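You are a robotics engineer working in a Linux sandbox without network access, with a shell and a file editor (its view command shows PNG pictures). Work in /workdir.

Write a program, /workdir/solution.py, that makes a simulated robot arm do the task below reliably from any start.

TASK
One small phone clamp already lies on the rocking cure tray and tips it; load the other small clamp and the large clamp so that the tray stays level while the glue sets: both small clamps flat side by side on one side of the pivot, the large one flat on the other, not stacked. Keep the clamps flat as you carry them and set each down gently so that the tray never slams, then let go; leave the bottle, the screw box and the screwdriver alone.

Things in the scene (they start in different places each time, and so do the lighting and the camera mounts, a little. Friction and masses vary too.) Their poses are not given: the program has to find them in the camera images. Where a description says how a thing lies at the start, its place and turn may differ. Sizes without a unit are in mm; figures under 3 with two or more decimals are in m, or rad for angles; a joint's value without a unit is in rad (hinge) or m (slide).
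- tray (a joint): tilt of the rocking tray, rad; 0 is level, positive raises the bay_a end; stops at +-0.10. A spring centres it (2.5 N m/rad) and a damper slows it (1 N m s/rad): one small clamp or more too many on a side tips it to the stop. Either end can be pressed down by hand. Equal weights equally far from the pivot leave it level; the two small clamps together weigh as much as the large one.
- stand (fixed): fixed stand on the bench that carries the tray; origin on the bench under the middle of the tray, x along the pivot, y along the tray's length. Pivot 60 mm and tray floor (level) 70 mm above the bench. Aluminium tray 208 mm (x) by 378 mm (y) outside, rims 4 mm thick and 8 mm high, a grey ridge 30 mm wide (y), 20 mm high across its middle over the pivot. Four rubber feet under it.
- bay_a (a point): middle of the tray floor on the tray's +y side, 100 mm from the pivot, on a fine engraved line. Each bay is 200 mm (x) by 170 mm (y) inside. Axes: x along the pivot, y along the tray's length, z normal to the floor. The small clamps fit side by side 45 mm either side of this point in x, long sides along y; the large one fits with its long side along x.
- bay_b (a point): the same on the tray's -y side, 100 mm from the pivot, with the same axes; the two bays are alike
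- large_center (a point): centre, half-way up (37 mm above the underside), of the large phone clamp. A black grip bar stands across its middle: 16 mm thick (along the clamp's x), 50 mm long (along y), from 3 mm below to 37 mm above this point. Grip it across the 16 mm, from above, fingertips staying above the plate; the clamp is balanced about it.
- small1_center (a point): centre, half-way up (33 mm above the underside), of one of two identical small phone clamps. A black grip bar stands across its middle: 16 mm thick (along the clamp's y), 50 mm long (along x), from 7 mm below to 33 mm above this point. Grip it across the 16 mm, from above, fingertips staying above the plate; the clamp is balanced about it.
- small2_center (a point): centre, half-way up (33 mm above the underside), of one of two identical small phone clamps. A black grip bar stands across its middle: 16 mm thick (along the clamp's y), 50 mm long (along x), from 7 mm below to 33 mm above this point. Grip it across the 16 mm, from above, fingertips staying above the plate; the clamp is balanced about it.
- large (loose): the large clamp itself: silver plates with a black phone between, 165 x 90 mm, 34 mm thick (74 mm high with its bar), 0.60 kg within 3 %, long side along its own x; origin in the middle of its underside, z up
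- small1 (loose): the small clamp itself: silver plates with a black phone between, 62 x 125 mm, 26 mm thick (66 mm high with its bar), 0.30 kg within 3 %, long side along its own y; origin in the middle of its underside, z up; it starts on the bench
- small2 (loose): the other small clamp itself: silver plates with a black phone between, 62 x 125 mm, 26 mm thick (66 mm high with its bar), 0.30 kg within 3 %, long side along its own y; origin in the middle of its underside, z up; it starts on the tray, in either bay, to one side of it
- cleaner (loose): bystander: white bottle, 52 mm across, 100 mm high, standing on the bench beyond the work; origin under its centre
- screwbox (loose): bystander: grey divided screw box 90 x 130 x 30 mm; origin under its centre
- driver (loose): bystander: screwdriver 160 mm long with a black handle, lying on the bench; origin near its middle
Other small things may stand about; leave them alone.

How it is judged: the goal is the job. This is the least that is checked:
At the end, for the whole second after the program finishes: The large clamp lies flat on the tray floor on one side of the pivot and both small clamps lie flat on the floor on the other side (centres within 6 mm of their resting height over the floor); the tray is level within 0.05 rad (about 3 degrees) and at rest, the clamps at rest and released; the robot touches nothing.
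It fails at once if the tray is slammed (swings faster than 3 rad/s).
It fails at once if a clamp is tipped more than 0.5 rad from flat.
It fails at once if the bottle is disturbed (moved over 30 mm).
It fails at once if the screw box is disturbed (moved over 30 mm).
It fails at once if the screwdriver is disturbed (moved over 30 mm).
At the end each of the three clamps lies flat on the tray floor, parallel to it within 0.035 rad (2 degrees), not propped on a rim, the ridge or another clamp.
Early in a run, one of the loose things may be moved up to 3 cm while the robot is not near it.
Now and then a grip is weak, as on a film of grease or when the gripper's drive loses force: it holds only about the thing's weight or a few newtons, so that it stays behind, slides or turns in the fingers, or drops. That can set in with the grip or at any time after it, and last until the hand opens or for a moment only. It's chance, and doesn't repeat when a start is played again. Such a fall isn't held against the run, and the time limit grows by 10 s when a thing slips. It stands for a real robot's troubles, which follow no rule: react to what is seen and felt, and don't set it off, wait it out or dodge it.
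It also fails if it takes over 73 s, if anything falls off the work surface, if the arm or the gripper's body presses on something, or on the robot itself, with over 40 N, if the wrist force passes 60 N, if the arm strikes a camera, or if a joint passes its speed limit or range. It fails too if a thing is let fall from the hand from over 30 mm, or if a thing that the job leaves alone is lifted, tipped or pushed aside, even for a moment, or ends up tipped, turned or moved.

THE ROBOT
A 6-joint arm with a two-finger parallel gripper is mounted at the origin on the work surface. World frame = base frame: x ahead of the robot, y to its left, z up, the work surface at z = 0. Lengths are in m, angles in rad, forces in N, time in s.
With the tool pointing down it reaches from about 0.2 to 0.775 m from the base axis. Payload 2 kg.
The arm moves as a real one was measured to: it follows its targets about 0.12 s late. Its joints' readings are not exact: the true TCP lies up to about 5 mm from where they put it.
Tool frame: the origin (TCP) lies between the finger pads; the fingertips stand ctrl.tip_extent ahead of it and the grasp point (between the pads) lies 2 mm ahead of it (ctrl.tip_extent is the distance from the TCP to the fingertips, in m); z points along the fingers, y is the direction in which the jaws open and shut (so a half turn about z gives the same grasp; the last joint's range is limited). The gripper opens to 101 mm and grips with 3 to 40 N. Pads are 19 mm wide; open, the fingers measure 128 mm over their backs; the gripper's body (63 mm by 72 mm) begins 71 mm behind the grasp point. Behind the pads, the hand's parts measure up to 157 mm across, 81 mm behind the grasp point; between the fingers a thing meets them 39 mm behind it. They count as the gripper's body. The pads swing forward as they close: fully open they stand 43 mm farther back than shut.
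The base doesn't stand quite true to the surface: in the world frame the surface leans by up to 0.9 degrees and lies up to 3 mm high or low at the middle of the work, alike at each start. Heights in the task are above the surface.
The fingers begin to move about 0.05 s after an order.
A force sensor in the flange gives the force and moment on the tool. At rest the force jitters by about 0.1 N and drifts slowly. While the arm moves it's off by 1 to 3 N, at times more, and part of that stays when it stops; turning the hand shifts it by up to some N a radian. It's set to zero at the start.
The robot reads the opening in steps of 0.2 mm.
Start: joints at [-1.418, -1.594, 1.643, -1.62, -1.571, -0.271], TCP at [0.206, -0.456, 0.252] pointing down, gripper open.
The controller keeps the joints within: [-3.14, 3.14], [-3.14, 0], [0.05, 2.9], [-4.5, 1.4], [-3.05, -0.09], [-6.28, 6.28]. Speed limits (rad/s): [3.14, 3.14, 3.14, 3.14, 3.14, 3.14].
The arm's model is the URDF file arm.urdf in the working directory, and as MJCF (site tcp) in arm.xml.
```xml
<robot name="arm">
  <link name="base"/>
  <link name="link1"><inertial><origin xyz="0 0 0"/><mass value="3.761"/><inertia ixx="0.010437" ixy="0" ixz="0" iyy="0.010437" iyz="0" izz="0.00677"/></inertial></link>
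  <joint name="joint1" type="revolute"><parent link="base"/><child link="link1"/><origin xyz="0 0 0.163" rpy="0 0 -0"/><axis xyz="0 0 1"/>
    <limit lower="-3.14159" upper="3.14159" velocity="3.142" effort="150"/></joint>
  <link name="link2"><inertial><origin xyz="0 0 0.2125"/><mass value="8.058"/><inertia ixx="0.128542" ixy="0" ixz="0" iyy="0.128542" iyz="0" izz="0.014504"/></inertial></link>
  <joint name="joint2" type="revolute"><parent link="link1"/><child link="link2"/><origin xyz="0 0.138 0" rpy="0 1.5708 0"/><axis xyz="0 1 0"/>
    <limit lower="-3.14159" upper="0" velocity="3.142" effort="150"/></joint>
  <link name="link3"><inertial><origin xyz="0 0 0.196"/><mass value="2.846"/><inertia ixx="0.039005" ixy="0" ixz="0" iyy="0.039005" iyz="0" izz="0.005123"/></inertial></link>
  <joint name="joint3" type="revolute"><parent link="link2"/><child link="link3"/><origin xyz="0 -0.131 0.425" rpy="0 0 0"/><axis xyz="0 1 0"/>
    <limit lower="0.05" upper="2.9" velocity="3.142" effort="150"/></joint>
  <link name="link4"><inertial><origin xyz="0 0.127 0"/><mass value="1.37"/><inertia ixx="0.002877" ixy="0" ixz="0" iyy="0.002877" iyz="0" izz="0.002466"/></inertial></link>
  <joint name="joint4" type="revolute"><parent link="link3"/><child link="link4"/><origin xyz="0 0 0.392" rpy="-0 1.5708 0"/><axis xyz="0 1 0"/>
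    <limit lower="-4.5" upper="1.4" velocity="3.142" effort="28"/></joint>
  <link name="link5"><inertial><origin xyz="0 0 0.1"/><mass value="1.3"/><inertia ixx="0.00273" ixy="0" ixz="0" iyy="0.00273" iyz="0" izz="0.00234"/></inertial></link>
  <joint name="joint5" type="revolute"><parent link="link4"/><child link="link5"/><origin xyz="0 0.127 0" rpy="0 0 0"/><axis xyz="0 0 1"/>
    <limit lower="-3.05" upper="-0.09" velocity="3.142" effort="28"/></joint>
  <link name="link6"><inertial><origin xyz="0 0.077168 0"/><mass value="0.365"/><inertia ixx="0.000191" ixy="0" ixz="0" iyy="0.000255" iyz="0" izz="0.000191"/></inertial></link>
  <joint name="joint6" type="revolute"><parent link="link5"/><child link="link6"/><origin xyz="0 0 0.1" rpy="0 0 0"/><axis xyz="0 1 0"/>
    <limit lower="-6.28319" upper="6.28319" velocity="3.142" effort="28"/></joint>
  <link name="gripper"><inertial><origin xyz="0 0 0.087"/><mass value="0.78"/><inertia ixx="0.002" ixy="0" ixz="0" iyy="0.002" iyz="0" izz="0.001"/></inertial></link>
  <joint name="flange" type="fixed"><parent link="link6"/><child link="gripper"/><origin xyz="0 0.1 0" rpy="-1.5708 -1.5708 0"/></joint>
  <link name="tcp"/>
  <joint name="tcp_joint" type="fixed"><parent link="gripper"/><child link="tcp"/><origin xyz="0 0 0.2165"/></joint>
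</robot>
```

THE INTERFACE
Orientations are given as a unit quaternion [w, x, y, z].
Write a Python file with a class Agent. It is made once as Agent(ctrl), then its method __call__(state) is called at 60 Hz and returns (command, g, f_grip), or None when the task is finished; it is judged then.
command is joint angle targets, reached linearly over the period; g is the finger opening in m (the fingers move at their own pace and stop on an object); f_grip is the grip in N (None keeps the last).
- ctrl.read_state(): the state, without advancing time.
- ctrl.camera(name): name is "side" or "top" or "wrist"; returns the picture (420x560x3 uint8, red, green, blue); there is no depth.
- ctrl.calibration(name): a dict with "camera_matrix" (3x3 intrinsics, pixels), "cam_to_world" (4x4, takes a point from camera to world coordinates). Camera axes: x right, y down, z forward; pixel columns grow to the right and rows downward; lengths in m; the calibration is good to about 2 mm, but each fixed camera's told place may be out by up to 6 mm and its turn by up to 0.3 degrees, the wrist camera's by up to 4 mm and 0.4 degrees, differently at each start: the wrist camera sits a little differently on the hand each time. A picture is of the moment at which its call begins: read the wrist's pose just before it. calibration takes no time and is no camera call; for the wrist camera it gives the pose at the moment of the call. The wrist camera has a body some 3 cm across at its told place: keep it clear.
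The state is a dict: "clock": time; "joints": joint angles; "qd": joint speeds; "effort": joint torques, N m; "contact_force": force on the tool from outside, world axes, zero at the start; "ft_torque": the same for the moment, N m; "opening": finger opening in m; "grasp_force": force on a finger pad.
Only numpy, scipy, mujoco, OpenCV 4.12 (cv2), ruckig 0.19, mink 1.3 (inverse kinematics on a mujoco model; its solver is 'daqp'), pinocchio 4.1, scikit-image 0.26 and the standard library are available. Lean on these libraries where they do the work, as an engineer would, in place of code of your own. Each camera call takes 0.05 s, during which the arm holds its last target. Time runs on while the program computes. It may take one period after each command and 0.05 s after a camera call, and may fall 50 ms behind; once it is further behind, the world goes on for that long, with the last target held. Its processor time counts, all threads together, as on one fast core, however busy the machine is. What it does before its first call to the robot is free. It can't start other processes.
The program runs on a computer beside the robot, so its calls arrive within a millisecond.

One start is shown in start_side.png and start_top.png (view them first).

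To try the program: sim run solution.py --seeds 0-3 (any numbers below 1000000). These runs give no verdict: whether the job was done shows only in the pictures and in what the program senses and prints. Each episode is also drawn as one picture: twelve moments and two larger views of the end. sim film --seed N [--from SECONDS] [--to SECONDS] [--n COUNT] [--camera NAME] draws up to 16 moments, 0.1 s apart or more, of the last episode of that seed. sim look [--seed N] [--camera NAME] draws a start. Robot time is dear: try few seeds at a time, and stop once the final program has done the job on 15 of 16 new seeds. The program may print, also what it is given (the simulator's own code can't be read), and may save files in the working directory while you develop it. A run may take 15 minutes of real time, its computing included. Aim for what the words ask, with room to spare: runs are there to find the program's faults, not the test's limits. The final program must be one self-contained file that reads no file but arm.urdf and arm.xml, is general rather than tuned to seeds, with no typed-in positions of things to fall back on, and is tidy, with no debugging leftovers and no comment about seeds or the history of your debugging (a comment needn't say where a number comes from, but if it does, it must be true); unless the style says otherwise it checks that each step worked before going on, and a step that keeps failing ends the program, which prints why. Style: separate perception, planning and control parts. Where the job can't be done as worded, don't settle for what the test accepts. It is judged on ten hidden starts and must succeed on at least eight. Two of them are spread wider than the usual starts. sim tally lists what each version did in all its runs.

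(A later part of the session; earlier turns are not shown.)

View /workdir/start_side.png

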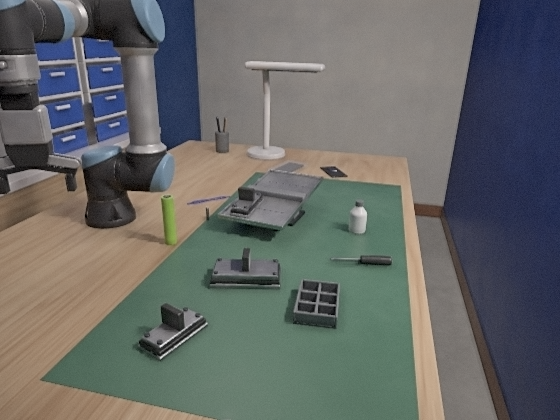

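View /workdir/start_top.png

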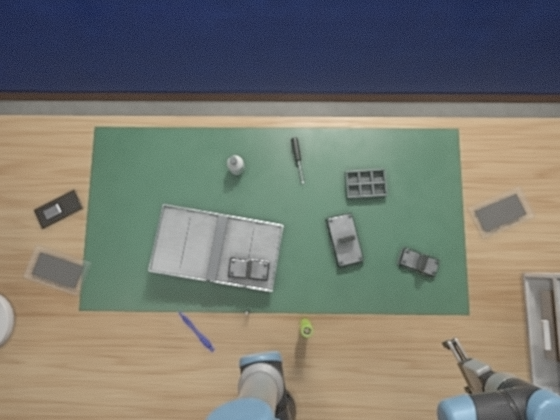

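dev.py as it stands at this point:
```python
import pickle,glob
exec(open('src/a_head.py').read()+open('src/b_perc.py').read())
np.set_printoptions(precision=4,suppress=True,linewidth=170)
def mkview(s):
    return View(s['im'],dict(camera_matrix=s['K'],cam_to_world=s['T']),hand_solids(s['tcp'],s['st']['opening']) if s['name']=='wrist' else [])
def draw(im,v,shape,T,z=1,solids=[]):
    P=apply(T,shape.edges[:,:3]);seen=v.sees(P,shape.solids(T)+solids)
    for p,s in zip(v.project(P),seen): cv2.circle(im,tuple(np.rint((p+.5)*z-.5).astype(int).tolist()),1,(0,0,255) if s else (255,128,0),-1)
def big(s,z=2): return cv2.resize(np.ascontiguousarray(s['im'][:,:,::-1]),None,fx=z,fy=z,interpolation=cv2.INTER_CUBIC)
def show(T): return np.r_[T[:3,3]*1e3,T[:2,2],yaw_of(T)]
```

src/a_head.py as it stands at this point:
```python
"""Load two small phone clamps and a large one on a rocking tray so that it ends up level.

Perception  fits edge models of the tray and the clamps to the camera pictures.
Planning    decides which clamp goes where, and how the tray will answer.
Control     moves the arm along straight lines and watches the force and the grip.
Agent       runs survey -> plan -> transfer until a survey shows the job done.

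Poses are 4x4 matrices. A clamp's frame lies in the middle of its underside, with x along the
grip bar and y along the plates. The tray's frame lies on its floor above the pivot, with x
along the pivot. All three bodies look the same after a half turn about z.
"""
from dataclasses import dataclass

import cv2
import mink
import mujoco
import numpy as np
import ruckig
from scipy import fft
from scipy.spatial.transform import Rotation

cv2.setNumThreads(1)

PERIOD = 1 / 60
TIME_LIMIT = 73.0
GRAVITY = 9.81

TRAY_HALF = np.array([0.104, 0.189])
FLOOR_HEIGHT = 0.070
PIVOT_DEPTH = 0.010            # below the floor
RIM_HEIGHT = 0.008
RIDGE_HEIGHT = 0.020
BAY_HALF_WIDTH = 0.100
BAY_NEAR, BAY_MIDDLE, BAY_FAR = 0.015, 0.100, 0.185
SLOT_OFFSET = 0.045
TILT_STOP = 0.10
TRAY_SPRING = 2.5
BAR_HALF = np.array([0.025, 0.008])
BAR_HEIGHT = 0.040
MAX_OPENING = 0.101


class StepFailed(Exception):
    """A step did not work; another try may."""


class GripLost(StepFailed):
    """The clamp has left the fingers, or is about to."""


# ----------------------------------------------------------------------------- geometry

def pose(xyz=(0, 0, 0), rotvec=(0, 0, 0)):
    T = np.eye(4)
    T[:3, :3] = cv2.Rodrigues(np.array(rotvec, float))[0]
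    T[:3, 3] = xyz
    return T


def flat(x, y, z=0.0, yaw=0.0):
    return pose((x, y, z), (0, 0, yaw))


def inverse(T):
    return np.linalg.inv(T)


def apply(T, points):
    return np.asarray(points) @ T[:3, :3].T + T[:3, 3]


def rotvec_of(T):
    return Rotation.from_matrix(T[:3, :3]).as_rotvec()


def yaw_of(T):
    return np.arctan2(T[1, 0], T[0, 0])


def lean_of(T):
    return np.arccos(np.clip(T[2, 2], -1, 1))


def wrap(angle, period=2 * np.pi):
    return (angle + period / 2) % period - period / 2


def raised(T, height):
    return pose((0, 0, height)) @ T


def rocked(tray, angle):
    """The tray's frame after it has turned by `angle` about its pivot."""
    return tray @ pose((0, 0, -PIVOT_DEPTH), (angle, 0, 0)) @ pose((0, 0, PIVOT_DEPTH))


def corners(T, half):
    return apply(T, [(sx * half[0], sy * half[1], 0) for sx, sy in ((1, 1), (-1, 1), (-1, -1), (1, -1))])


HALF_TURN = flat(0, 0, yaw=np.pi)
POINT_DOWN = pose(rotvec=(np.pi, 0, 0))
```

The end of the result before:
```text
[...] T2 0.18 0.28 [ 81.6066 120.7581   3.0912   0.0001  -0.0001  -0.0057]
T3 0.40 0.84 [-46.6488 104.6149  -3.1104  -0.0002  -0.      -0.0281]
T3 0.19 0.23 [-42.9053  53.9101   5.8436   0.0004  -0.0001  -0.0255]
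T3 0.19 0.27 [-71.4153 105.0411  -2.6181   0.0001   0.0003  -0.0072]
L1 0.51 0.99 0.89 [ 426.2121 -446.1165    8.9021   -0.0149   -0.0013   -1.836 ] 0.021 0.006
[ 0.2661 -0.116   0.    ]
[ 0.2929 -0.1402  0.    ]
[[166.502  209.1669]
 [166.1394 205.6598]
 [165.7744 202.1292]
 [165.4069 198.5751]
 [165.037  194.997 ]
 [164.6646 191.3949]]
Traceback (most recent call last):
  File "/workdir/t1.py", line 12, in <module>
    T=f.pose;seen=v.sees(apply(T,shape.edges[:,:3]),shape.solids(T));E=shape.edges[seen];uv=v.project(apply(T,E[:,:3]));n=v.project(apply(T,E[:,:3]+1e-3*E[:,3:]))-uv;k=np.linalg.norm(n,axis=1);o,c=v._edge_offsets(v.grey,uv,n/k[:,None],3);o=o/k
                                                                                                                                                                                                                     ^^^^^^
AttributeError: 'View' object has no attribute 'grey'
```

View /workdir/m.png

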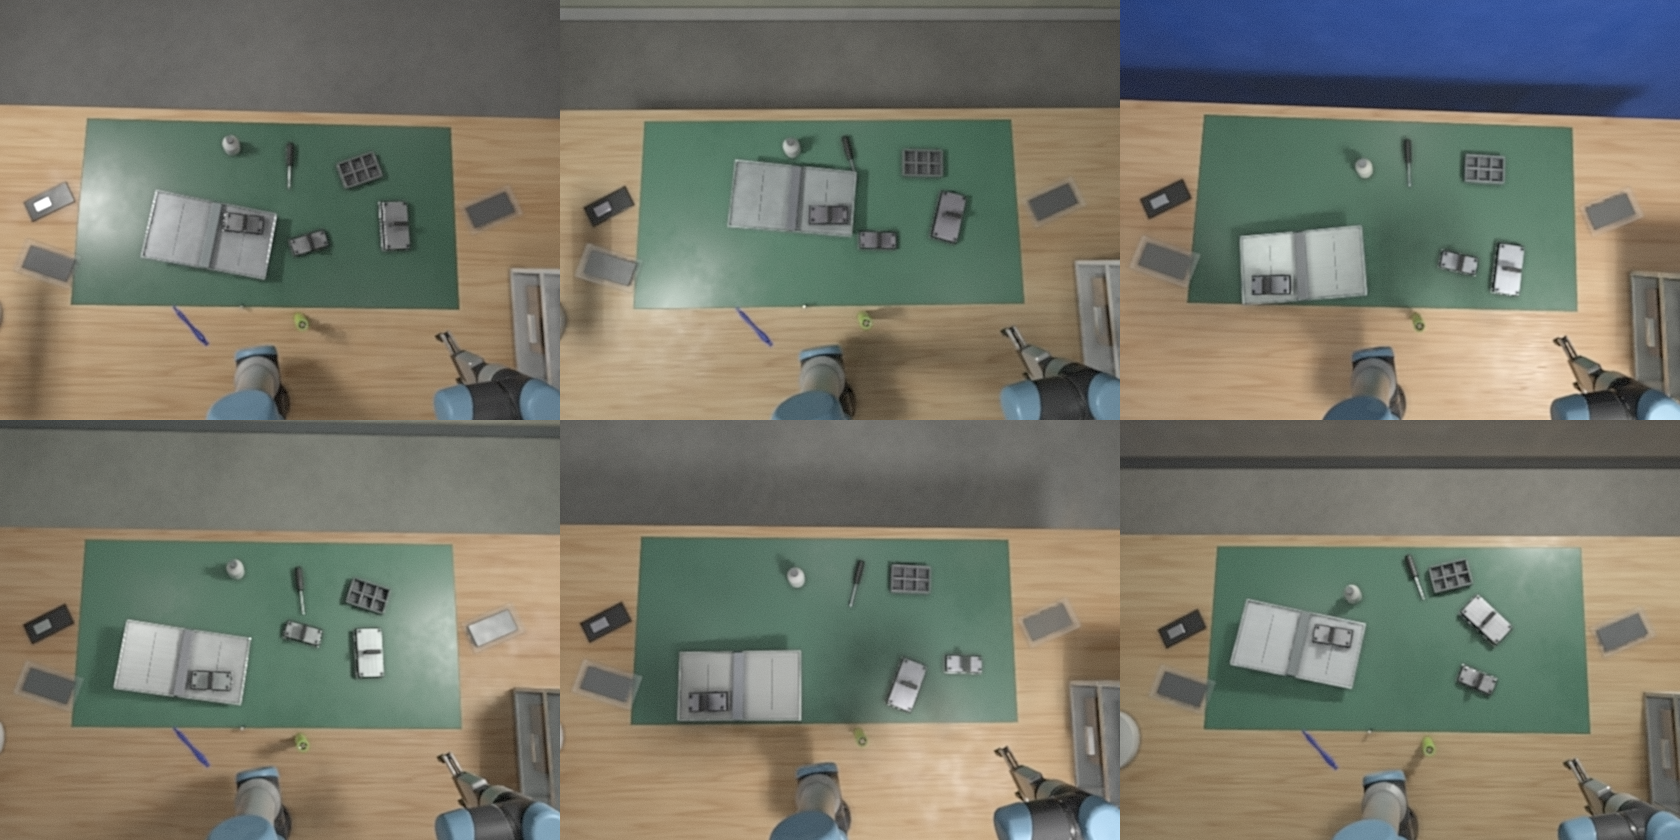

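```bash
cd /workdir; ls pics | grep -v 'look_[0-9]*.png'; cat > src/c_find.py <<'E'
@dataclass(eq=False)
class Clamp:
    shape: ClampShape
    pose: np.ndarray

    def footprint(self):
        return corners(self.pose, self.shape.half)[:, :2]

    def overlap(self, other):
        """Share of the smaller of two footprints that the other one covers."""
        a, b = (1000 * c.footprint().astype(np.float32) for c in (self, other))
        return cv2.intersectConvexConvex(a, b)[0] / min(cv2.contourArea(a), cv2.contourArea(b))


ANY_YAW = np.radians(np.arange(-90, 90, 6))
LYING_FLAT = (0.01, 0.01, 0.004, 0.003, 0.003, 0.1)
LYING_ANYHOW = (0.01, 0.01, 0.01, 0.05, 0.05, 0.1)


def best_fit(fits):
    return max(fits, key=lambda fit: fit.score if fit.good else fit.score - 1)


def over_tray(tray, T):
    return bool((np.abs(apply(inverse(tray), T[:3, 3])[:2]) < TRAY_HALF).all())


def spot_tray(view):
    """Rough pose of the tray, taken as level, from a picture of the whole bench."""
    score, tray = view.match(TRAY, raised(REACH_CENTRE, FLOOR_HEIGHT), REACH_HALF,
                             np.radians(np.arange(-90, 90, 3)), 0.006)[0]
    return tray if score > 0.5 else None


def spot_on_bench(view, shape, tray):
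    """Rough pose of a clamp on the bench from a picture of the whole bench, or None."""
    matches = view.match(shape, REACH_CENTRE, REACH_HALF, ANY_YAW, 0.004, count=8)
    fits = [view.refine(shape, T, LYING_FLAT) for _, T in matches if not over_tray(tray, T)]
    fit = best_fit(fits) if fits else None
    return flat(*fit.pose[:2, 3], 0, yaw_of(fit.pose)) if fit and fit.score > 0.5 else None


def fit_tray(view, level):
    """The tray in a wrist picture of all of it; `level` is roughly its pose when level."""
    fits = []
    for tilt in (-TILT_STOP, 0, TILT_STOP):
        _, T = view.match(TRAY, rocked(level, tilt), 0.03, np.linspace(-0.06, 0.06, 5), 0.003)[0]
        fits.append(view.refine(TRAY, T, (0.01, 0.01, 0.008, 0.04, 0.01, 0.05)))
    return best_fit(fits)


def fit_clamp(view, shape, start):
    """Fit a clamp near `start`: lying as there if that explains the picture, else propped on something."""
    lying = view.refine(shape, start, LYING_FLAT)
    if lying.score > 0.72:
        return lying
    fits = [view.refine(shape, lying.pose, LYING_ANYHOW)]
    for height, lean in ((0.008, 0.12), (0.016, 0.25)):
        for heading in np.arange(6) * np.pi / 3:
            plane = start @ pose((0, 0, height), (lean * np.cos(heading), lean * np.sin(heading), 0))
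            _, T = view.match(shape, plane, 0.02, (-0.06, 0, 0.06), 0.0025)[0]
            fits.append(view.refine(shape, T, LYING_ANYHOW))
    propped = best_fit(fits)
    return propped if propped.score > lying.score + 0.1 else lying


def find_clamp(view, shape, near, reach):
    """A clamp that was last seen at about `near`."""
    matches = view.match(shape, near, reach, np.linspace(-0.5, 0.5, 13), 0.002, count=2, apart=0.005)
    return best_fit(fit_clamp(view, shape, T) for _, T in matches)


def find_on_tray(view, tray, wanted):
    """The clamps on the tray, in the tray's frame; `wanted` lists the shapes that may be there."""
    found = []
    for shape in (LARGE, SMALL):
        missing = wanted.count(shape)
        if not missing:
            continue
        for _, T in view.match(shape, tray, TRAY_HALF, ANY_YAW, 0.0025, count=missing + 2):
            if any(Clamp(shape, inverse(tray) @ T).overlap(other) > 0.6 for other in found):
                continue
            fit = fit_clamp(view, shape, T)
            if fit.good:
                found.append(Clamp(shape, inverse(tray) @ fit.pose))
                missing -= 1
                if not missing:
                    break
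    return found


def fit_in_hand(view, shape, tcp, held):
    """The clamp in the fingers, expected at `held` in the tool's frame; it may have slid or swung."""
    sigma = (0.004, 0.005, 0.005, 0.005, 0.02, 0.01)
    steady = best_fit(view.refine(shape, tcp @ held @ flat(0, y), sigma) for y in (0, -0.004, 0.004))
    if steady.score > 0.75:
        return steady
    slipped = best_fit(view.refine(shape, tcp @ pose(rotvec=(0, swing, 0)) @ flat(0, 0, slide) @ held, sigma)
                       for slide in np.arange(0, 0.025, 0.004) for swing in np.linspace(-0.24, 0.24, 9))
    return slipped if slipped.score > steady.score + 0.1 else steady


E
cat > src/d_plan.py <<'E'
# ----------------------------------------------------------------------------- planning
# Clamp poses in this part are in the tray's frame. `side` is the sign of y in the small clamps' bay.

SLOT_WIDTH = 0.078          # room that a small clamp needs
LEVEL_ENOUGH = 0.025
GRIP_HEIGHT = 0.026         # of the TCP over the top plate


def stiffness(clamps):
    """The spring, less what the clamps take from it by lying above the pivot."""
    return TRAY_SPRING - sum(GRAVITY * c.shape.mass * (PIVOT_DEPTH + c.shape.thickness / 2) for c in clamps)


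def resting_tilt(clamps):
    moment = sum(GRAVITY * c.shape.mass * c.pose[1, 3] for c in clamps)
    return float(np.clip(-moment / stiffness(clamps), -TILT_STOP, TILT_STOP))


def free_strip(clamp):
    """The wider of the two strips of bay beside a small clamp, as (low x, high x)."""
    x = clamp.footprint()[:, 0]
    return max((-BAY_HALF_WIDTH, x.min()), (x.max(), BAY_HALF_WIDTH), key=np.diff)


def in_place(clamp, clamps, side):
    """Whether the clamp lies flat and square on the floor of its own bay, clear of everything."""
    small = clamp.shape is SMALL
    x, y = clamp.footprint().T
    y = y * (side if small else -side)
    margin = min(BAY_HALF_WIDTH - np.abs(x).max(), y.min() - BAY_NEAR, BAY_FAR - y.max())
    stacked = any(clamp.overlap(c) > 0 and clamp.pose[2, 3] > c.pose[2, 3] for c in clamps if c is not clamp)
    square = abs(wrap(yaw_of(clamp.pose) - (0 if small else np.pi / 2), np.pi)) < 0.3
    leaves_room = not small or np.diff(free_strip(clamp))[0] > SLOT_WIDTH
    return (margin > 0.002 and lean_of(clamp.pose) < 0.06 and abs(clamp.pose[2, 3]) < 0.012
            and square and leaves_room and not stacked)


def destination(shape, others, side):
    """Where a clamp belongs, given the other clamps on the tray. Its +x is where the camera will be."""
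    smalls = [c for c in others if c.shape is SMALL and in_place(c, others, side)]
    lever = np.mean([abs(c.pose[1, 3]) for c in smalls]) if smalls else BAY_MIDDLE
    if shape is LARGE:
        return flat(0, -side * lever, 0, -side * np.pi / 2)
    if smalls:
        return flat(np.mean(free_strip(smalls[0])), side * np.clip(lever, BAY_MIDDLE - 0.006, BAY_MIDDLE + 0.006))
    slots = [flat(x, side * BAY_MIDDLE) for x in (-SLOT_OFFSET, SLOT_OFFSET)]
    return min(slots, key=lambda T: sum(Clamp(SMALL, T).overlap(c) for c in others))


@dataclass
class Job:
    shape: ClampShape
    source: Clamp       # None if the clamp is on the bench
    target: np.ndarray
    others: list        # the clamps that stay on the tray


def next_job(clamps, side, tilt):
    """The next clamp to move, or None if the tray is loaded and level.

    Misplaced clamps come first, from the top down. The large clamp goes on last, so that the
    tray stays on its stop until that clamp brings it level.
    """
    misplaced = sorted((c for c in clamps if not in_place(c, clamps, side)), key=lambda c: -c.pose[2, 3])
    moves = [(c.shape, c) for c in misplaced] or [(shape, None) for shape in shapes_missing(clamps)]
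    for shape, source in moves:
        others = [c for c in clamps if c is not source]
        target = destination(shape, others, side)
        if not any(Clamp(shape, target).overlap(c) > 0 for c in others):
            return Job(shape, source, target, others)
    if moves:
        raise StepFailed("the clamps on the tray block each other's places")
    if abs(tilt) < LEVEL_ENOUGH:
        return None
    large = next(c for c in clamps if c.shape is LARGE)
    y = large.pose[1, 3] + tilt * stiffness(clamps) / (GRAVITY * LARGE.mass)
    target = flat(0, -side * np.clip(abs(y), BAY_MIDDLE - 0.03, BAY_MIDDLE + 0.03), 0, -side * np.pi / 2)
    return Job(LARGE, large, target, [c for c in clamps if c is not large])


def shapes_missing(clamps):
    missing = [SMALL, SMALL, LARGE]
    for clamp in clamps:
        missing.remove(clamp.shape)
    return missing


def nominal_grip(shape):
    """The clamp's pose in the tool's frame when it is gripped by the middle of its bar."""
    return inverse(flat(0, 0, shape.thickness + GRIP_HEIGHT) @ POINT_DOWN)


def facing(T, yaw):
    """Whichever of a clamp's two equivalent frames points nearer to `yaw`."""
    return T if abs(wrap(yaw_of(T) - yaw)) <= np.pi / 2 else T @ HALF_TURN


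def viewpoint(T, distance):
    """Tool pose that has the wrist camera `distance` above T, and T clear of the fingers in its picture."""
    return flat(*T[:3, 3], yaw_of(T)) @ flat(0.16 * distance - 0.080, 0, distance - 0.156) @ POINT_DOWN


def way_out(shape, T, tray):
    """The level shift that takes a clamp on the bench out from under the tray's edge."""
    xy = apply(inverse(flat(*tray[:3, 3], yaw_of(tray))), corners(T, shape.half))[:, :2]
    half = TRAY_HALF + 0.012
    shifts = [(half[i] - (sign * xy[:, i]).min(), sign * np.eye(3)[i]) for i in (0, 1) for sign in (-1, 1)]
    distance, direction = min(shifts, key=lambda shift: shift[0])
    return max(distance, 0) * apply(flat(0, 0, yaw=yaw_of(tray)), direction)


E
cat > src/e_ctrl.py <<'E'
# ----------------------------------------------------------------------------- control
# Methods that take time are generators which yield once per control period.

class Kinematics:
    def __init__(self):
        self.config = mink.Configuration(mujoco.MjModel.from_xml_path("arm.xml"))
        self.task = mink.FrameTask("tcp", "site", position_cost=1.0, orientation_cost=0.3)
        self.limits = [mink.ConfigurationLimit(self.config.model)]

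    def forward(self, joints):
        self.config.update(joints)
        return self.config.get_transform_frame_to_world("tcp", "site").as_matrix()

    def solve(self, T, joints):
        self.config.update(joints)
        self.task.set_target(mink.SE3.from_matrix(T))
        for _ in range(20):
            velocity = mink.solve_ik(self.config, [self.task], 1.0, "daqp", damping=1e-8, limits=self.limits)
            self.config.integrate_inplace(velocity, 1.0)
            if np.abs(self.task.compute_error(self.config)).max() < 2e-5:
                return self.config.q
        raise StepFailed(f"{np.round(T[:3, 3], 3)} is out of reach")


class Arm:
    JOINT_SPEED = 2.0
    JOINT_ACCELERATION = 7.0
    COLLISION_FORCE = 25.0
    GRIP_FORCE = 40.0

    def __init__(self, state):
        self.kinematics = Kinematics()
        self.state = state
        self.joints = np.array(state["joints"])
        self.opening = MAX_OPENING
        self.holding = False
        self.lift_forces = deque([0.0], maxlen=8)

    def sense(self, state):
        self.state = state
        self.lift_forces.append(state["contact_force"][2])

    def command(self):
        return self.joints, self.opening, self.GRIP_FORCE

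    def tcp(self):
        return self.kinematics.forward(self.state["joints"])

    def aim(self):
        """The tool pose that was last ordered."""
        return self.kinematics.forward(self.joints)

    def lift_force(self, samples=8):
        """The upward force on the tool, averaged over the last few periods."""
        return np.mean(list(self.lift_forces)[-samples:])

    def _tick(self):
        yield
        if self.holding and self.state["opening"] < BAR_HALF[1]:
            raise GripLost("the clamp slipped out of the fingers")

    def wait(self, seconds):
        for _ in range(round(seconds / PERIOD)):
            yield from self._tick()

    def settle(self):
        yield from self.wait(0.2)
        for _ in range(30):
            if np.abs(self.state["qd"]).max() < 0.01:
                break
            yield from self._tick()

    def _line(self, goal):
        """Joint path, as a spline over 0..1, that takes the tool straight to `goal`, and its length."""
        start = self.aim()
        turn = wrap(yaw_of(goal) - yaw_of(start))
        if abs(self.joints[5] - turn) > 1.5 * np.pi:
            turn -= np.copysign(2 * np.pi, turn)
        tip = rotvec_of(inverse(flat(0, 0, yaw=turn) @ start) @ goal)
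        shift = goal[:3, 3] - start[:3, 3]
        length = np.linalg.norm(shift)
        shares = np.linspace(0, 1, 3 + int(length / 0.06 + abs(turn) / 0.4))
        knots = [self.joints]
        for share in shares[1:]:
            T = flat(0, 0, yaw=share * turn) @ start @ pose(rotvec=share * tip)
            T[:3, 3] = start[:3, 3] + share * shift
            knots.append(self.kinematics.solve(T, knots[-1]))
        return CubicSpline(shares, knots), length

    def move(self, goal, speed=0.55, acceleration=1.6, stop_at=None):
        """Move straight to `goal`. Stop early, and return True, if the upward force reaches `stop_at`."""
        path, length = self._line(goal)
        joint_travel = np.abs(path(np.linspace(0, 1, 20), 1)).max()
        length, joint_travel = max(length, 1e-4), max(joint_travel, 1e-4)
        request, timing = ruckig.InputParameter(1), ruckig.Trajectory(1)
        request.current_position, request.target_position = [0.0], [1.0]
        request.max_velocity = [min(speed / length, self.JOINT_SPEED / joint_travel)]
        request.max_acceleration = [min(acceleration / length, self.JOINT_ACCELERATION / joint_travel)]
        request.max_jerk = [8 * request.max_acceleration[0]]
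        ruckig.Ruckig(1).calculate(request, timing)
        force = np.array(self.state["contact_force"])
        for t in np.arange(PERIOD, timing.duration + PERIOD, PERIOD):
            self.joints = path(timing.at_time(min(t, timing.duration))[0][0])
            yield from self._tick()
            if np.linalg.norm(self.state["contact_force"] - force) > self.COLLISION_FORCE:
                self.joints = np.array(self.state["joints"])
                raise StepFailed("the hand ran into something")
            if stop_at is not None and self.lift_force(2) > stop_at:
                if speed > TOUCH_SPEED:
                    self.joints = np.array(self.state["joints"])
                return True
        return False

    def touch(self, goal, force):
        """Creep toward `goal` until the upward force stays above `force` at rest; return whether it does."""
        while True:
            stopped = yield from self.move(goal, TOUCH_SPEED, stop_at=force)
            yield from self.wait(0.2)
            if self.lift_force(4) > force - 0.3:
                return True
            if not stopped:
                return False

    def rise(self, height):
        """Go straight up until the TCP is at least at `height`."""
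        aim = self.aim()
        if aim[2, 3] < height:
            yield from self.move(raised(aim, height - aim[2, 3]))

    def grip(self):
        self.opening = 0.0
        for _ in range(60):
            yield
            if self.state["grasp_force"] > 0.5 * self.GRIP_FORCE:
                break
        yield from self.wait(0.1)
        if abs(self.state["opening"] - 2 * BAR_HALF[1]) > 0.004:
            raise GripLost(f"the fingers shut at {1000 * self.state['opening']:.0f} mm, not on the bar")
        self.holding = True

    def release(self):
        self.holding = False
        self.opening = FINGER_GAP
        for _ in range(60):
            yield
            if self.state["opening"] > FINGER_GAP - 0.003:
                return
        raise StepFailed("the fingers did not open")


E
cat > src/f_agent.py <<'E'
# ----------------------------------------------------------------------------- the job

class Agent:
    MAX_FAILURES = 5
    TRANSFER_TIME = 17.0
    SURVEY_DISTANCE = 0.37
    LOOK_DISTANCE = 0.30
    TRAVEL_HEIGHT = 0.19    # of the TCP with the hand empty
    CARRY_HEIGHT = 0.16     # of the carried clamp's underside
    HOVER_HEIGHT = 0.032    # of that underside over the tray floor, for the last look

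    def __init__(self, ctrl):
        self.ctrl = ctrl
        self.arm = Arm(ctrl.read_state())
        self.home = self.arm.aim()
        self.level = None       # the tray's pose when level
        self.tray = None        # the tray's pose at the last survey
        self.side = None
        self.on_bench = {}      # shape -> where such a clamp was last seen on the bench
        self.steps = self.run()

    def __call__(self, state):
        self.arm.sense(state)
        try:
            next(self.steps)
        except StopIteration:
            return None
        return self.arm.command()

    def report(self, text):
        print(f"{self.arm.state['clock']:5.1f} s  {text}")

    def run(self):
        failures = 0
        while True:
            try:
                if self.level is None:
                    self.overview()
                clamps, tilt = yield from self.survey()
                job = next_job(clamps, self.side, tilt)
                if job is None:
                    return self.report(f"done: all three clamps lie in their places, tilt {tilt:+.3f} rad")
                only_trimming = len(clamps) == 3 and all(in_place(c, clamps, self.side) for c in clamps)
                if only_trimming and self.arm.state["clock"] + self.TRANSFER_TIME > TIME_LIMIT:
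                    return self.report(f"stopping: the tray is loaded but tilts {tilt:+.3f} rad, with no time to trim it")
                yield from self.transfer(job)
            except StepFailed as failure:
                failures += 1
                self.report(f"step failed: {failure}")
                yield from self.back_off()
                if failures == self.MAX_FAILURES:
                    return self.report(f"giving up after {failures} failed steps")

    def back_off(self):
        """Let go of whatever is left in the fingers and get clear."""
        self.arm.holding = False
        try:
            yield from self.arm.settle()
            if self.arm.opening < FINGER_GAP:
                yield from self.arm.release()
            yield from self.arm.rise(self.TRAVEL_HEIGHT)
        except StepFailed as failure:
            self.report(f"could not back off: {failure}")

    # ---- looking

    def top_view(self):
        return View(self.ctrl.camera("top"), self.ctrl.calibration("top"))

    def wrist_view(self):
        yield from self.arm.settle()
        calibration = self.ctrl.calibration("wrist")
        hand = hand_solids(self.arm.tcp(), self.arm.state["opening"])
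        return View(self.ctrl.camera("wrist"), calibration, hand)

    def overview(self):
        view = self.top_view()
        self.level = spot_tray(view)
        if self.level is None:
            raise StepFailed("the top camera does not show the tray")
        for shape in (SMALL, LARGE):
            self.on_bench[shape] = spot_on_bench(view, shape, self.level)

    def tilt_of(self, tray):
        return rotvec_of(inverse(self.level) @ tray)[0]

    def survey(self):
        """Look at the whole tray from above; return the clamps on it and its tilt."""
        self.arm.opening = MAX_OPENING
        yield from self.arm.move(viewpoint(self.level, self.SURVEY_DISTANCE))
        view = yield from self.wrist_view()
        fit = fit_tray(view, self.level)
        if not fit.good:
            raise StepFailed("the wrist camera does not show the tray")
        self.tray = fit.pose
        wanted = [SMALL, SMALL, LARGE]
        for shape, place in self.on_bench.items():
            if place is not None:
                wanted.remove(shape)
        clamps = find_on_tray(view, self.tray, wanted)
        if self.side is None:
            if not clamps:
                raise StepFailed("no clamp is to be seen on the tray")
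            # The first clamp holds the tray on its stop, which shows where level is.
            self.side = np.sign(clamps[0].pose[1, 3])
            tilt = self.tilt_of(self.tray)
            self.level = rocked(self.tray, -np.clip(-self.side * TILT_STOP, tilt - 0.03, tilt + 0.03))
        return clamps, self.tilt_of(self.tray)

    def seek_on_bench(self, shape):
        """Where a clamp lies on the bench; if the arm hides it, look again from the home pose."""
        place = self.on_bench.pop(shape, None)
        if place is None:
            place = spot_on_bench(self.top_view(), shape, self.level)
        if place is None:
            yield from self.arm.move(self.home)
            yield from self.arm.settle()
            place = spot_on_bench(self.top_view(), shape, self.level)
        if place is None:
            raise StepFailed(f"a {shape.name} clamp is nowhere to be seen")
        return place

    # ---- moving a clamp

    def transfer(self, job):
        place = self.tray @ job.source.pose if job.source else (yield from self.seek_on_bench(job.shape))
        self.report(f"moving a {job.shape.name} clamp from the {'tray' if job.source else 'bench'}")
        place = yield from self.reach_for(job.shape, place, yaw_of(self.tray @ job.target))
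        held = yield from self.pick_up(job, place)
        try:
            yield from self.set_down(job, held)
        except GripLost:
            raise
        except StepFailed:
            yield from self.put_back(job.shape, place, held)
            raise
        yield from self.arm.release()
        yield from self.arm.move(self.arm.aim() @ flat(0, 0, -0.05))

    def reach_for(self, shape, place, yaw):
        """Bring the open fingers round the clamp's bar, looking twice on the way; return the clamp's pose."""
        grip = inverse(nominal_grip(shape))
        place = facing(place, yaw)
        yield from self.arm.move(viewpoint(place @ flat(0, 0, shape.thickness), self.LOOK_DISTANCE))
        view = yield from self.wrist_view()
        fit = find_clamp(view, shape, place, 0.05)
        if not fit.good:
            raise StepFailed(f"the {shape.name} clamp is not where it was seen")
        if lean_of(fit.pose) > 0.45:
            raise StepFailed(f"the {shape.name} clamp leans too far to be gripped")
        self.arm.opening = FINGER_GAP
        yield from self.arm.move(fit.pose @ flat(0, 0, 0.05) @ grip)
        view = yield from self.wrist_view()
        fit = find_clamp(view, shape, fit.pose, 0.008)
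        if not fit.good:
            raise StepFailed(f"the {shape.name} clamp is not under the fingers")
        if (yield from self.arm.move(fit.pose @ grip, 0.08, 0.5, stop_at=self.arm.lift_force() + 8)):
            raise StepFailed("the fingers met something on the way down")
        yield from self.arm.settle()
        return fit.pose

    def pick_up(self, job, place):
        """Grip the clamp, ease it off its support and check that it came along; return its pose in the hand."""
        shape, expected = job.shape, nominal_grip(job.shape)
        unloaded = self.arm.lift_force()
        yield from self.arm.grip()
        gripped_at = self.arm.aim()
        shift = np.zeros(3) if job.source else way_out(shape, place, self.level)
        if shift.any():
            yield from self.arm.move(raised(gripped_at, 0.005), 0.03, 0.3)
            yield from self.arm.move(pose(shift) @ self.arm.aim(), 0.1, 0.5)
        height = 0.032 if job.source else 0.012
        yield from self.arm.move(raised(pose(shift) @ gripped_at, height), 0.04, 0.3)
        view = yield from self.wrist_view()
        fit = fit_in_hand(view, shape, self.arm.tcp(), expected)
        held = inverse(self.arm.tcp()) @ fit.pose
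        slid = held[2, 3] - expected[2, 3]
        borne = (unloaded - self.arm.lift_force()) / (GRAVITY * shape.mass)
        if not fit.good or slid > 0.006 or borne < 0.4:
            yield from self.arm.touch(raised(self.arm.aim(), -height), unloaded)
            if not job.source:
                self.on_bench[shape] = pose(shift) @ place
            raise GripLost(f"the clamp did not come up firmly (slid {1000 * slid:.0f} mm, {borne:.0%} of its weight borne)")
        return held

    def carry(self, held, goal):
        """Carry the clamp flat: up, across and down to `goal`."""
        here = self.arm.aim() @ held
        height = self.level[2, 3] - FLOOR_HEIGHT + self.CARRY_HEIGHT
        for T in (flat(*here[:2, 3], height, yaw_of(here)), flat(*goal[:2, 3], height, yaw_of(goal))):
            yield from self.arm.move(T @ inverse(held), 0.45, 1.3)
        yield from self.arm.move(goal @ inverse(held), 0.15, 0.8)

    def lower(self, shape, held, place, depth):
        """Lower the clamp, slowly at the end, to at most `depth` below `place`; return whether it landed."""
        hanging = self.arm.lift_force()
        if (yield from self.arm.move(place @ flat(0, 0, 0.005) @ inverse(held), 0.04, 0.3, stop_at=hanging + 5)):
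            raise StepFailed(f"the {shape.name} clamp met something on the way down")
        return (yield from self.arm.touch(place @ flat(0, 0, -depth) @ inverse(held), hanging + 2.0))

    def set_down(self, job, held):
        """Land the clamp square on the tray floor, then go with the tray to where it will rest."""
        shape = job.shape
        tray = rocked(self.level, resting_tilt(job.others) if job.source else self.tilt_of(self.tray))
        yield from self.carry(held, tray @ job.target @ flat(0, 0, self.HOVER_HEIGHT))

        # Clamp and tray are measured in one picture, so the camera's own misplacement cancels.
        view = yield from self.wrist_view()
        fit = fit_in_hand(view, shape, self.arm.tcp(), held)
        if fit.good:
            held = inverse(self.arm.tcp()) @ fit.pose
        in_the_way = [solid for c in job.others for solid in c.shape.solids(tray @ c.pose)]
        in_the_way += shape.solids(self.arm.tcp() @ held)
        fit = view.refine(TRAY, tray, (0.003, 0.004, 0.002, 0.005, 0.002, 0.005), in_the_way)
        if fit.good:
            tray = fit.pose

        swing = resting_tilt(job.others + [Clamp(shape, job.target)]) - self.tilt_of(tray)
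        yields = abs(swing) > 0.03
        hanging = self.arm.lift_force()
        weight = GRAVITY * shape.mass
        landed = yield from self.lower(shape, held, tray @ job.target, 0.004 if yields else 0.010)
        if yields:
            rest = rocked(tray, swing) @ inverse(tray) @ self.arm.aim()
            yield from self.arm.move(rest, TOUCH_SPEED, stop_at=hanging + weight + 3)
            yield from self.arm.wait(0.15)
            landed = yield from self.arm.touch(raised(self.arm.aim(), -0.008), hanging + 0.6 * weight)
        if not landed:
            raise StepFailed(f"the tray did not take the weight of the {shape.name} clamp")

    def put_back(self, shape, place, held):
        """Return the clamp in the hand to where it was picked up."""
        if not over_tray(self.level, place):
            place = pose(way_out(shape, place, self.level)) @ place
            self.on_bench[shape] = place
        yield from self.carry(held, raised(place, self.HOVER_HEIGHT))
        yield from self.arm.settle()
        yield from self.arm.touch(raised(place, -0.02) @ inverse(held), self.arm.lift_force() + 2.0)
E
python3 - <<'E'
p='src/a_head.py';s=open(p).read()
s=s.replace('from dataclasses','from collections import deque\nfrom dataclasses').replace('from scipy.spatial','from scipy.interpolate import CubicSpline\nfrom scipy.spatial')
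s=s.replace('MAX_OPENING = 0.101\n','MAX_OPENING = 0.101\nFINGER_GAP = 0.040             # opening with which the fingers come and go round a bar\nTOUCH_SPEED = 0.007\n')
s=s.replace("POINT_DOWN = pose(rotvec=(np.pi, 0, 0))\n","POINT_DOWN = pose(rotvec=(np.pi, 0, 0))\nREACH_CENTRE, REACH_HALF = flat(0.49, 0), (0.29, 0.68)     # the bench ahead of the arm and within its reach\n")
open(p,'w').write(s)
p='src/e_ctrl.py';s=open(p).read()
s=s.replace('''        while True:
            stopped = yield from self.move(goal, TOUCH_SPEED, stop_at=force)
            yield from self.wait(0.2)
            if self.lift_force(4) > force - 0.3:
                return True
            if not stopped:
                return False
''','''        stopped = True
        while self.lift_force(4) < force - 0.3:
            if not stopped:
                return False
            stopped = yield from self.move(goal, TOUCH_SPEED, stop_at=force)
            yield from self.wait(0.2)
        return True
''')
open(p,'w').write(s)
E
cat > src/z_dev.py <<'E'


import pickle, glob
np.set_printoptions(precision=3,suppress=True,linewidth=170)
def show(T): return np.r_[np.round(T[:3,3]*1e3,1),T[:2,2],yaw_of(T)]
_A=Agent
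def _wrap(name,fmt):
    f=globals()[name]
    def g(*a,**k):
        r=f(*a,**k);print('      ',name,fmt(r,*a));REC.append((name,len(SH)-1,r.pose if isinstance(r,Fit) else None,a[1].name if isinstance(a[1],ClampShape) else 'tray'));return r
    globals()[name]=g
REC=[];SH=[]
_f=lambda r,*a:'%.2f %.2f %s'%(r.score,r.visible,show(r.pose))
_wrap('fit_tray',_f);_wrap('find_clamp',_f)
_wrap('fit_in_hand',lambda r,v,s,tcp,h:'%.2f %.2f %s'%(r.score,r.visible,show(inverse(tcp@nominal_grip(s))@r.pose)))
_wrap('find_on_tray',lambda r,*a:' '.join(c.shape.name+str(show(c.pose)) for c in r))
_r=View.refine
def _refine(self,shape,start,sigma,solids=()):
    r=_r(self,shape,start,sigma,solids)
    if len(solids): print('       hover tray %.2f %.2f'%(r.score,r.visible),show(inverse(start)@r.pose));REC.append(('hover',len(SH)-1,r.pose,'tray'))
    return r
View.refine=_refine
class _C:
    def __init__(s,c,a): s.c=c;s.a=a
    def read_state(s): return s.c.read_state()
    def calibration(s,n): return s.c.calibration(n)
    def camera(s,n):
        c=s.c.calibration(n);im=s.c.camera(n);SH.append(dict(name=n,K=c['camera_matrix'],T=c['cam_to_world'],im=im,tcp=s.a.arm.tcp(),st=s.a.arm.state));return im
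class Agent(_A):
    def __init__(s,c):
        super().__init__(_C(c,s));s.log=[];s.id='%.4f'%c.calibration('top')['cam_to_world'][0,3];print('id',s.id)
    def dump(s): pickle.dump((s.log,SH,REC),open(f'd/r{s.id}.pkl','wb'))
    def __call__(s,st):
        s.log.append(dict(st,cmd=s.arm.joints.copy()));r=super().__call__(st)
        if r is None or (st['clock']>72 and not hasattr(s,'dd')): s.dd=1;s.dump()
        return r
    def lower(s,shape,held,place,depth):
        h=s.arm.lift_force();r=yield from super().lower(shape,held,place,depth)
        print('       landed',r,'at %.1f mm, dF %.1f'%((inverse(place)@s.arm.tcp()@held)[2,3]*1e3,s.arm.lift_force(3)-h));s.h=h;return r
    def set_down(s,job,held):
        yield from super().set_down(job,held);print('       target',show(job.target),'release dF %.1f'%(s.arm.lift_force(3)-s.h))
    def survey(s):
        r=yield from super().survey();s.report('tilt %.3f predicted %.3f'%(r[1],resting_tilt(r[0])));return r
E
cat > build.sh <<'E'
cat src/[a-f]_*.py > solution.py; cat solution.py src/z_dev.py > devsol.py
E
sh build.sh; sim run devsol.py --seeds 0
```

```text
film_2_0.png
seed 0: ran (29.8 s, 0.87 s of it while the program computed)
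  peaks (forces smoothed over 0.04 s; joint_speed as a share of its limit): {'wrist_N': 7.9, 'joint_speed': 0.63}
  printed:
    id 0.4417
           fit_tray 0.92 0.83 [443.9   172.3    73.6     0.015   0.091  -0.196]
           find_on_tray small[-47.5   105.7    -4.8    -0.     -0.     -0.027]
      2.2 s  tilt -0.100 predicted -0.100
      2.2 s  moving a small clamp from the bench
           find_clamp 0.86 0.85 [ 517.    -108.3      5.6      0.       0.       0.112]
           find_clamp 0.90 0.68 [ 517.5   -108.8      6.3     -0.       0.       0.106]
           fit_in_hand 0.69 0.41 [ 1.    -1.5    0.4   -0.003  0.001  0.004]
           fit_in_hand 0.70 0.41 [-0.7   -1.3    0.6    0.011  0.002  0.011]
           hover tray 0.76 0.43 [-0.3   -1.1   -0.1    0.     0.001 -0.001]
           landed True at 0.9 mm, dF 7.3
           target [ 42.6 105.7   0.    0.    0.    0. ] release dF 7.3
           fit_tray 0.89 1.00 [443.7   172.3    73.6     0.018   0.09   -0.196]
           find_on_tray small[ 42.2   107.6    -4.3    -0.     -0.     -0.009] small[-47.2   105.6    -4.8    -0.      0.     -0.026]
     14.4 s  tilt -0.100 predicted -0.100
     14.4 s  moving a large clamp from the bench
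           find_clamp 0.88 0.93 [ 434.8   -433.       8.5     -0.002    0.001   -1.835]
           find_clamp 0.97 0.54 [ 435.    -432.7      8.1     -0.02    -0.006   -1.841]
           fit_in_hand 0.74 0.46 [ 0.    -1.4   -0.9    0.003  0.    -0.   ]
           fit_in_hand 0.73 0.46 [-0.2   -1.6   -1.9   -0.002  0.    -0.003]
           hover tray 1.00 0.17 [ 3.     2.3    1.8   -0.     0.002 -0.003]
           landed True at -2.0 mm, dF 4.9
           target [   0.    -106.6      0.       0.       0.      -1.571] release dF 7.7
           fit_tray 0.73 1.00 [443.5   171.3    73.9    -0.001  -0.012  -0.196]
           find_on_tray large[   0.9  -106.3    -1.     -0.      0.     -1.57] small[ 42.3   106.6    -2.7     0.      0.     -0.003] small[-47.1   105.1    -4.7    -0.     -0.     -0.027]
     28.3 s  tilt 0.004 predicted 0.001
     28.3 s  done: all three clamps lie in their places, tilt +0.004 rad
seed 0 drawn, picture: /workdir/pics/film_3_0.png
1 run
```

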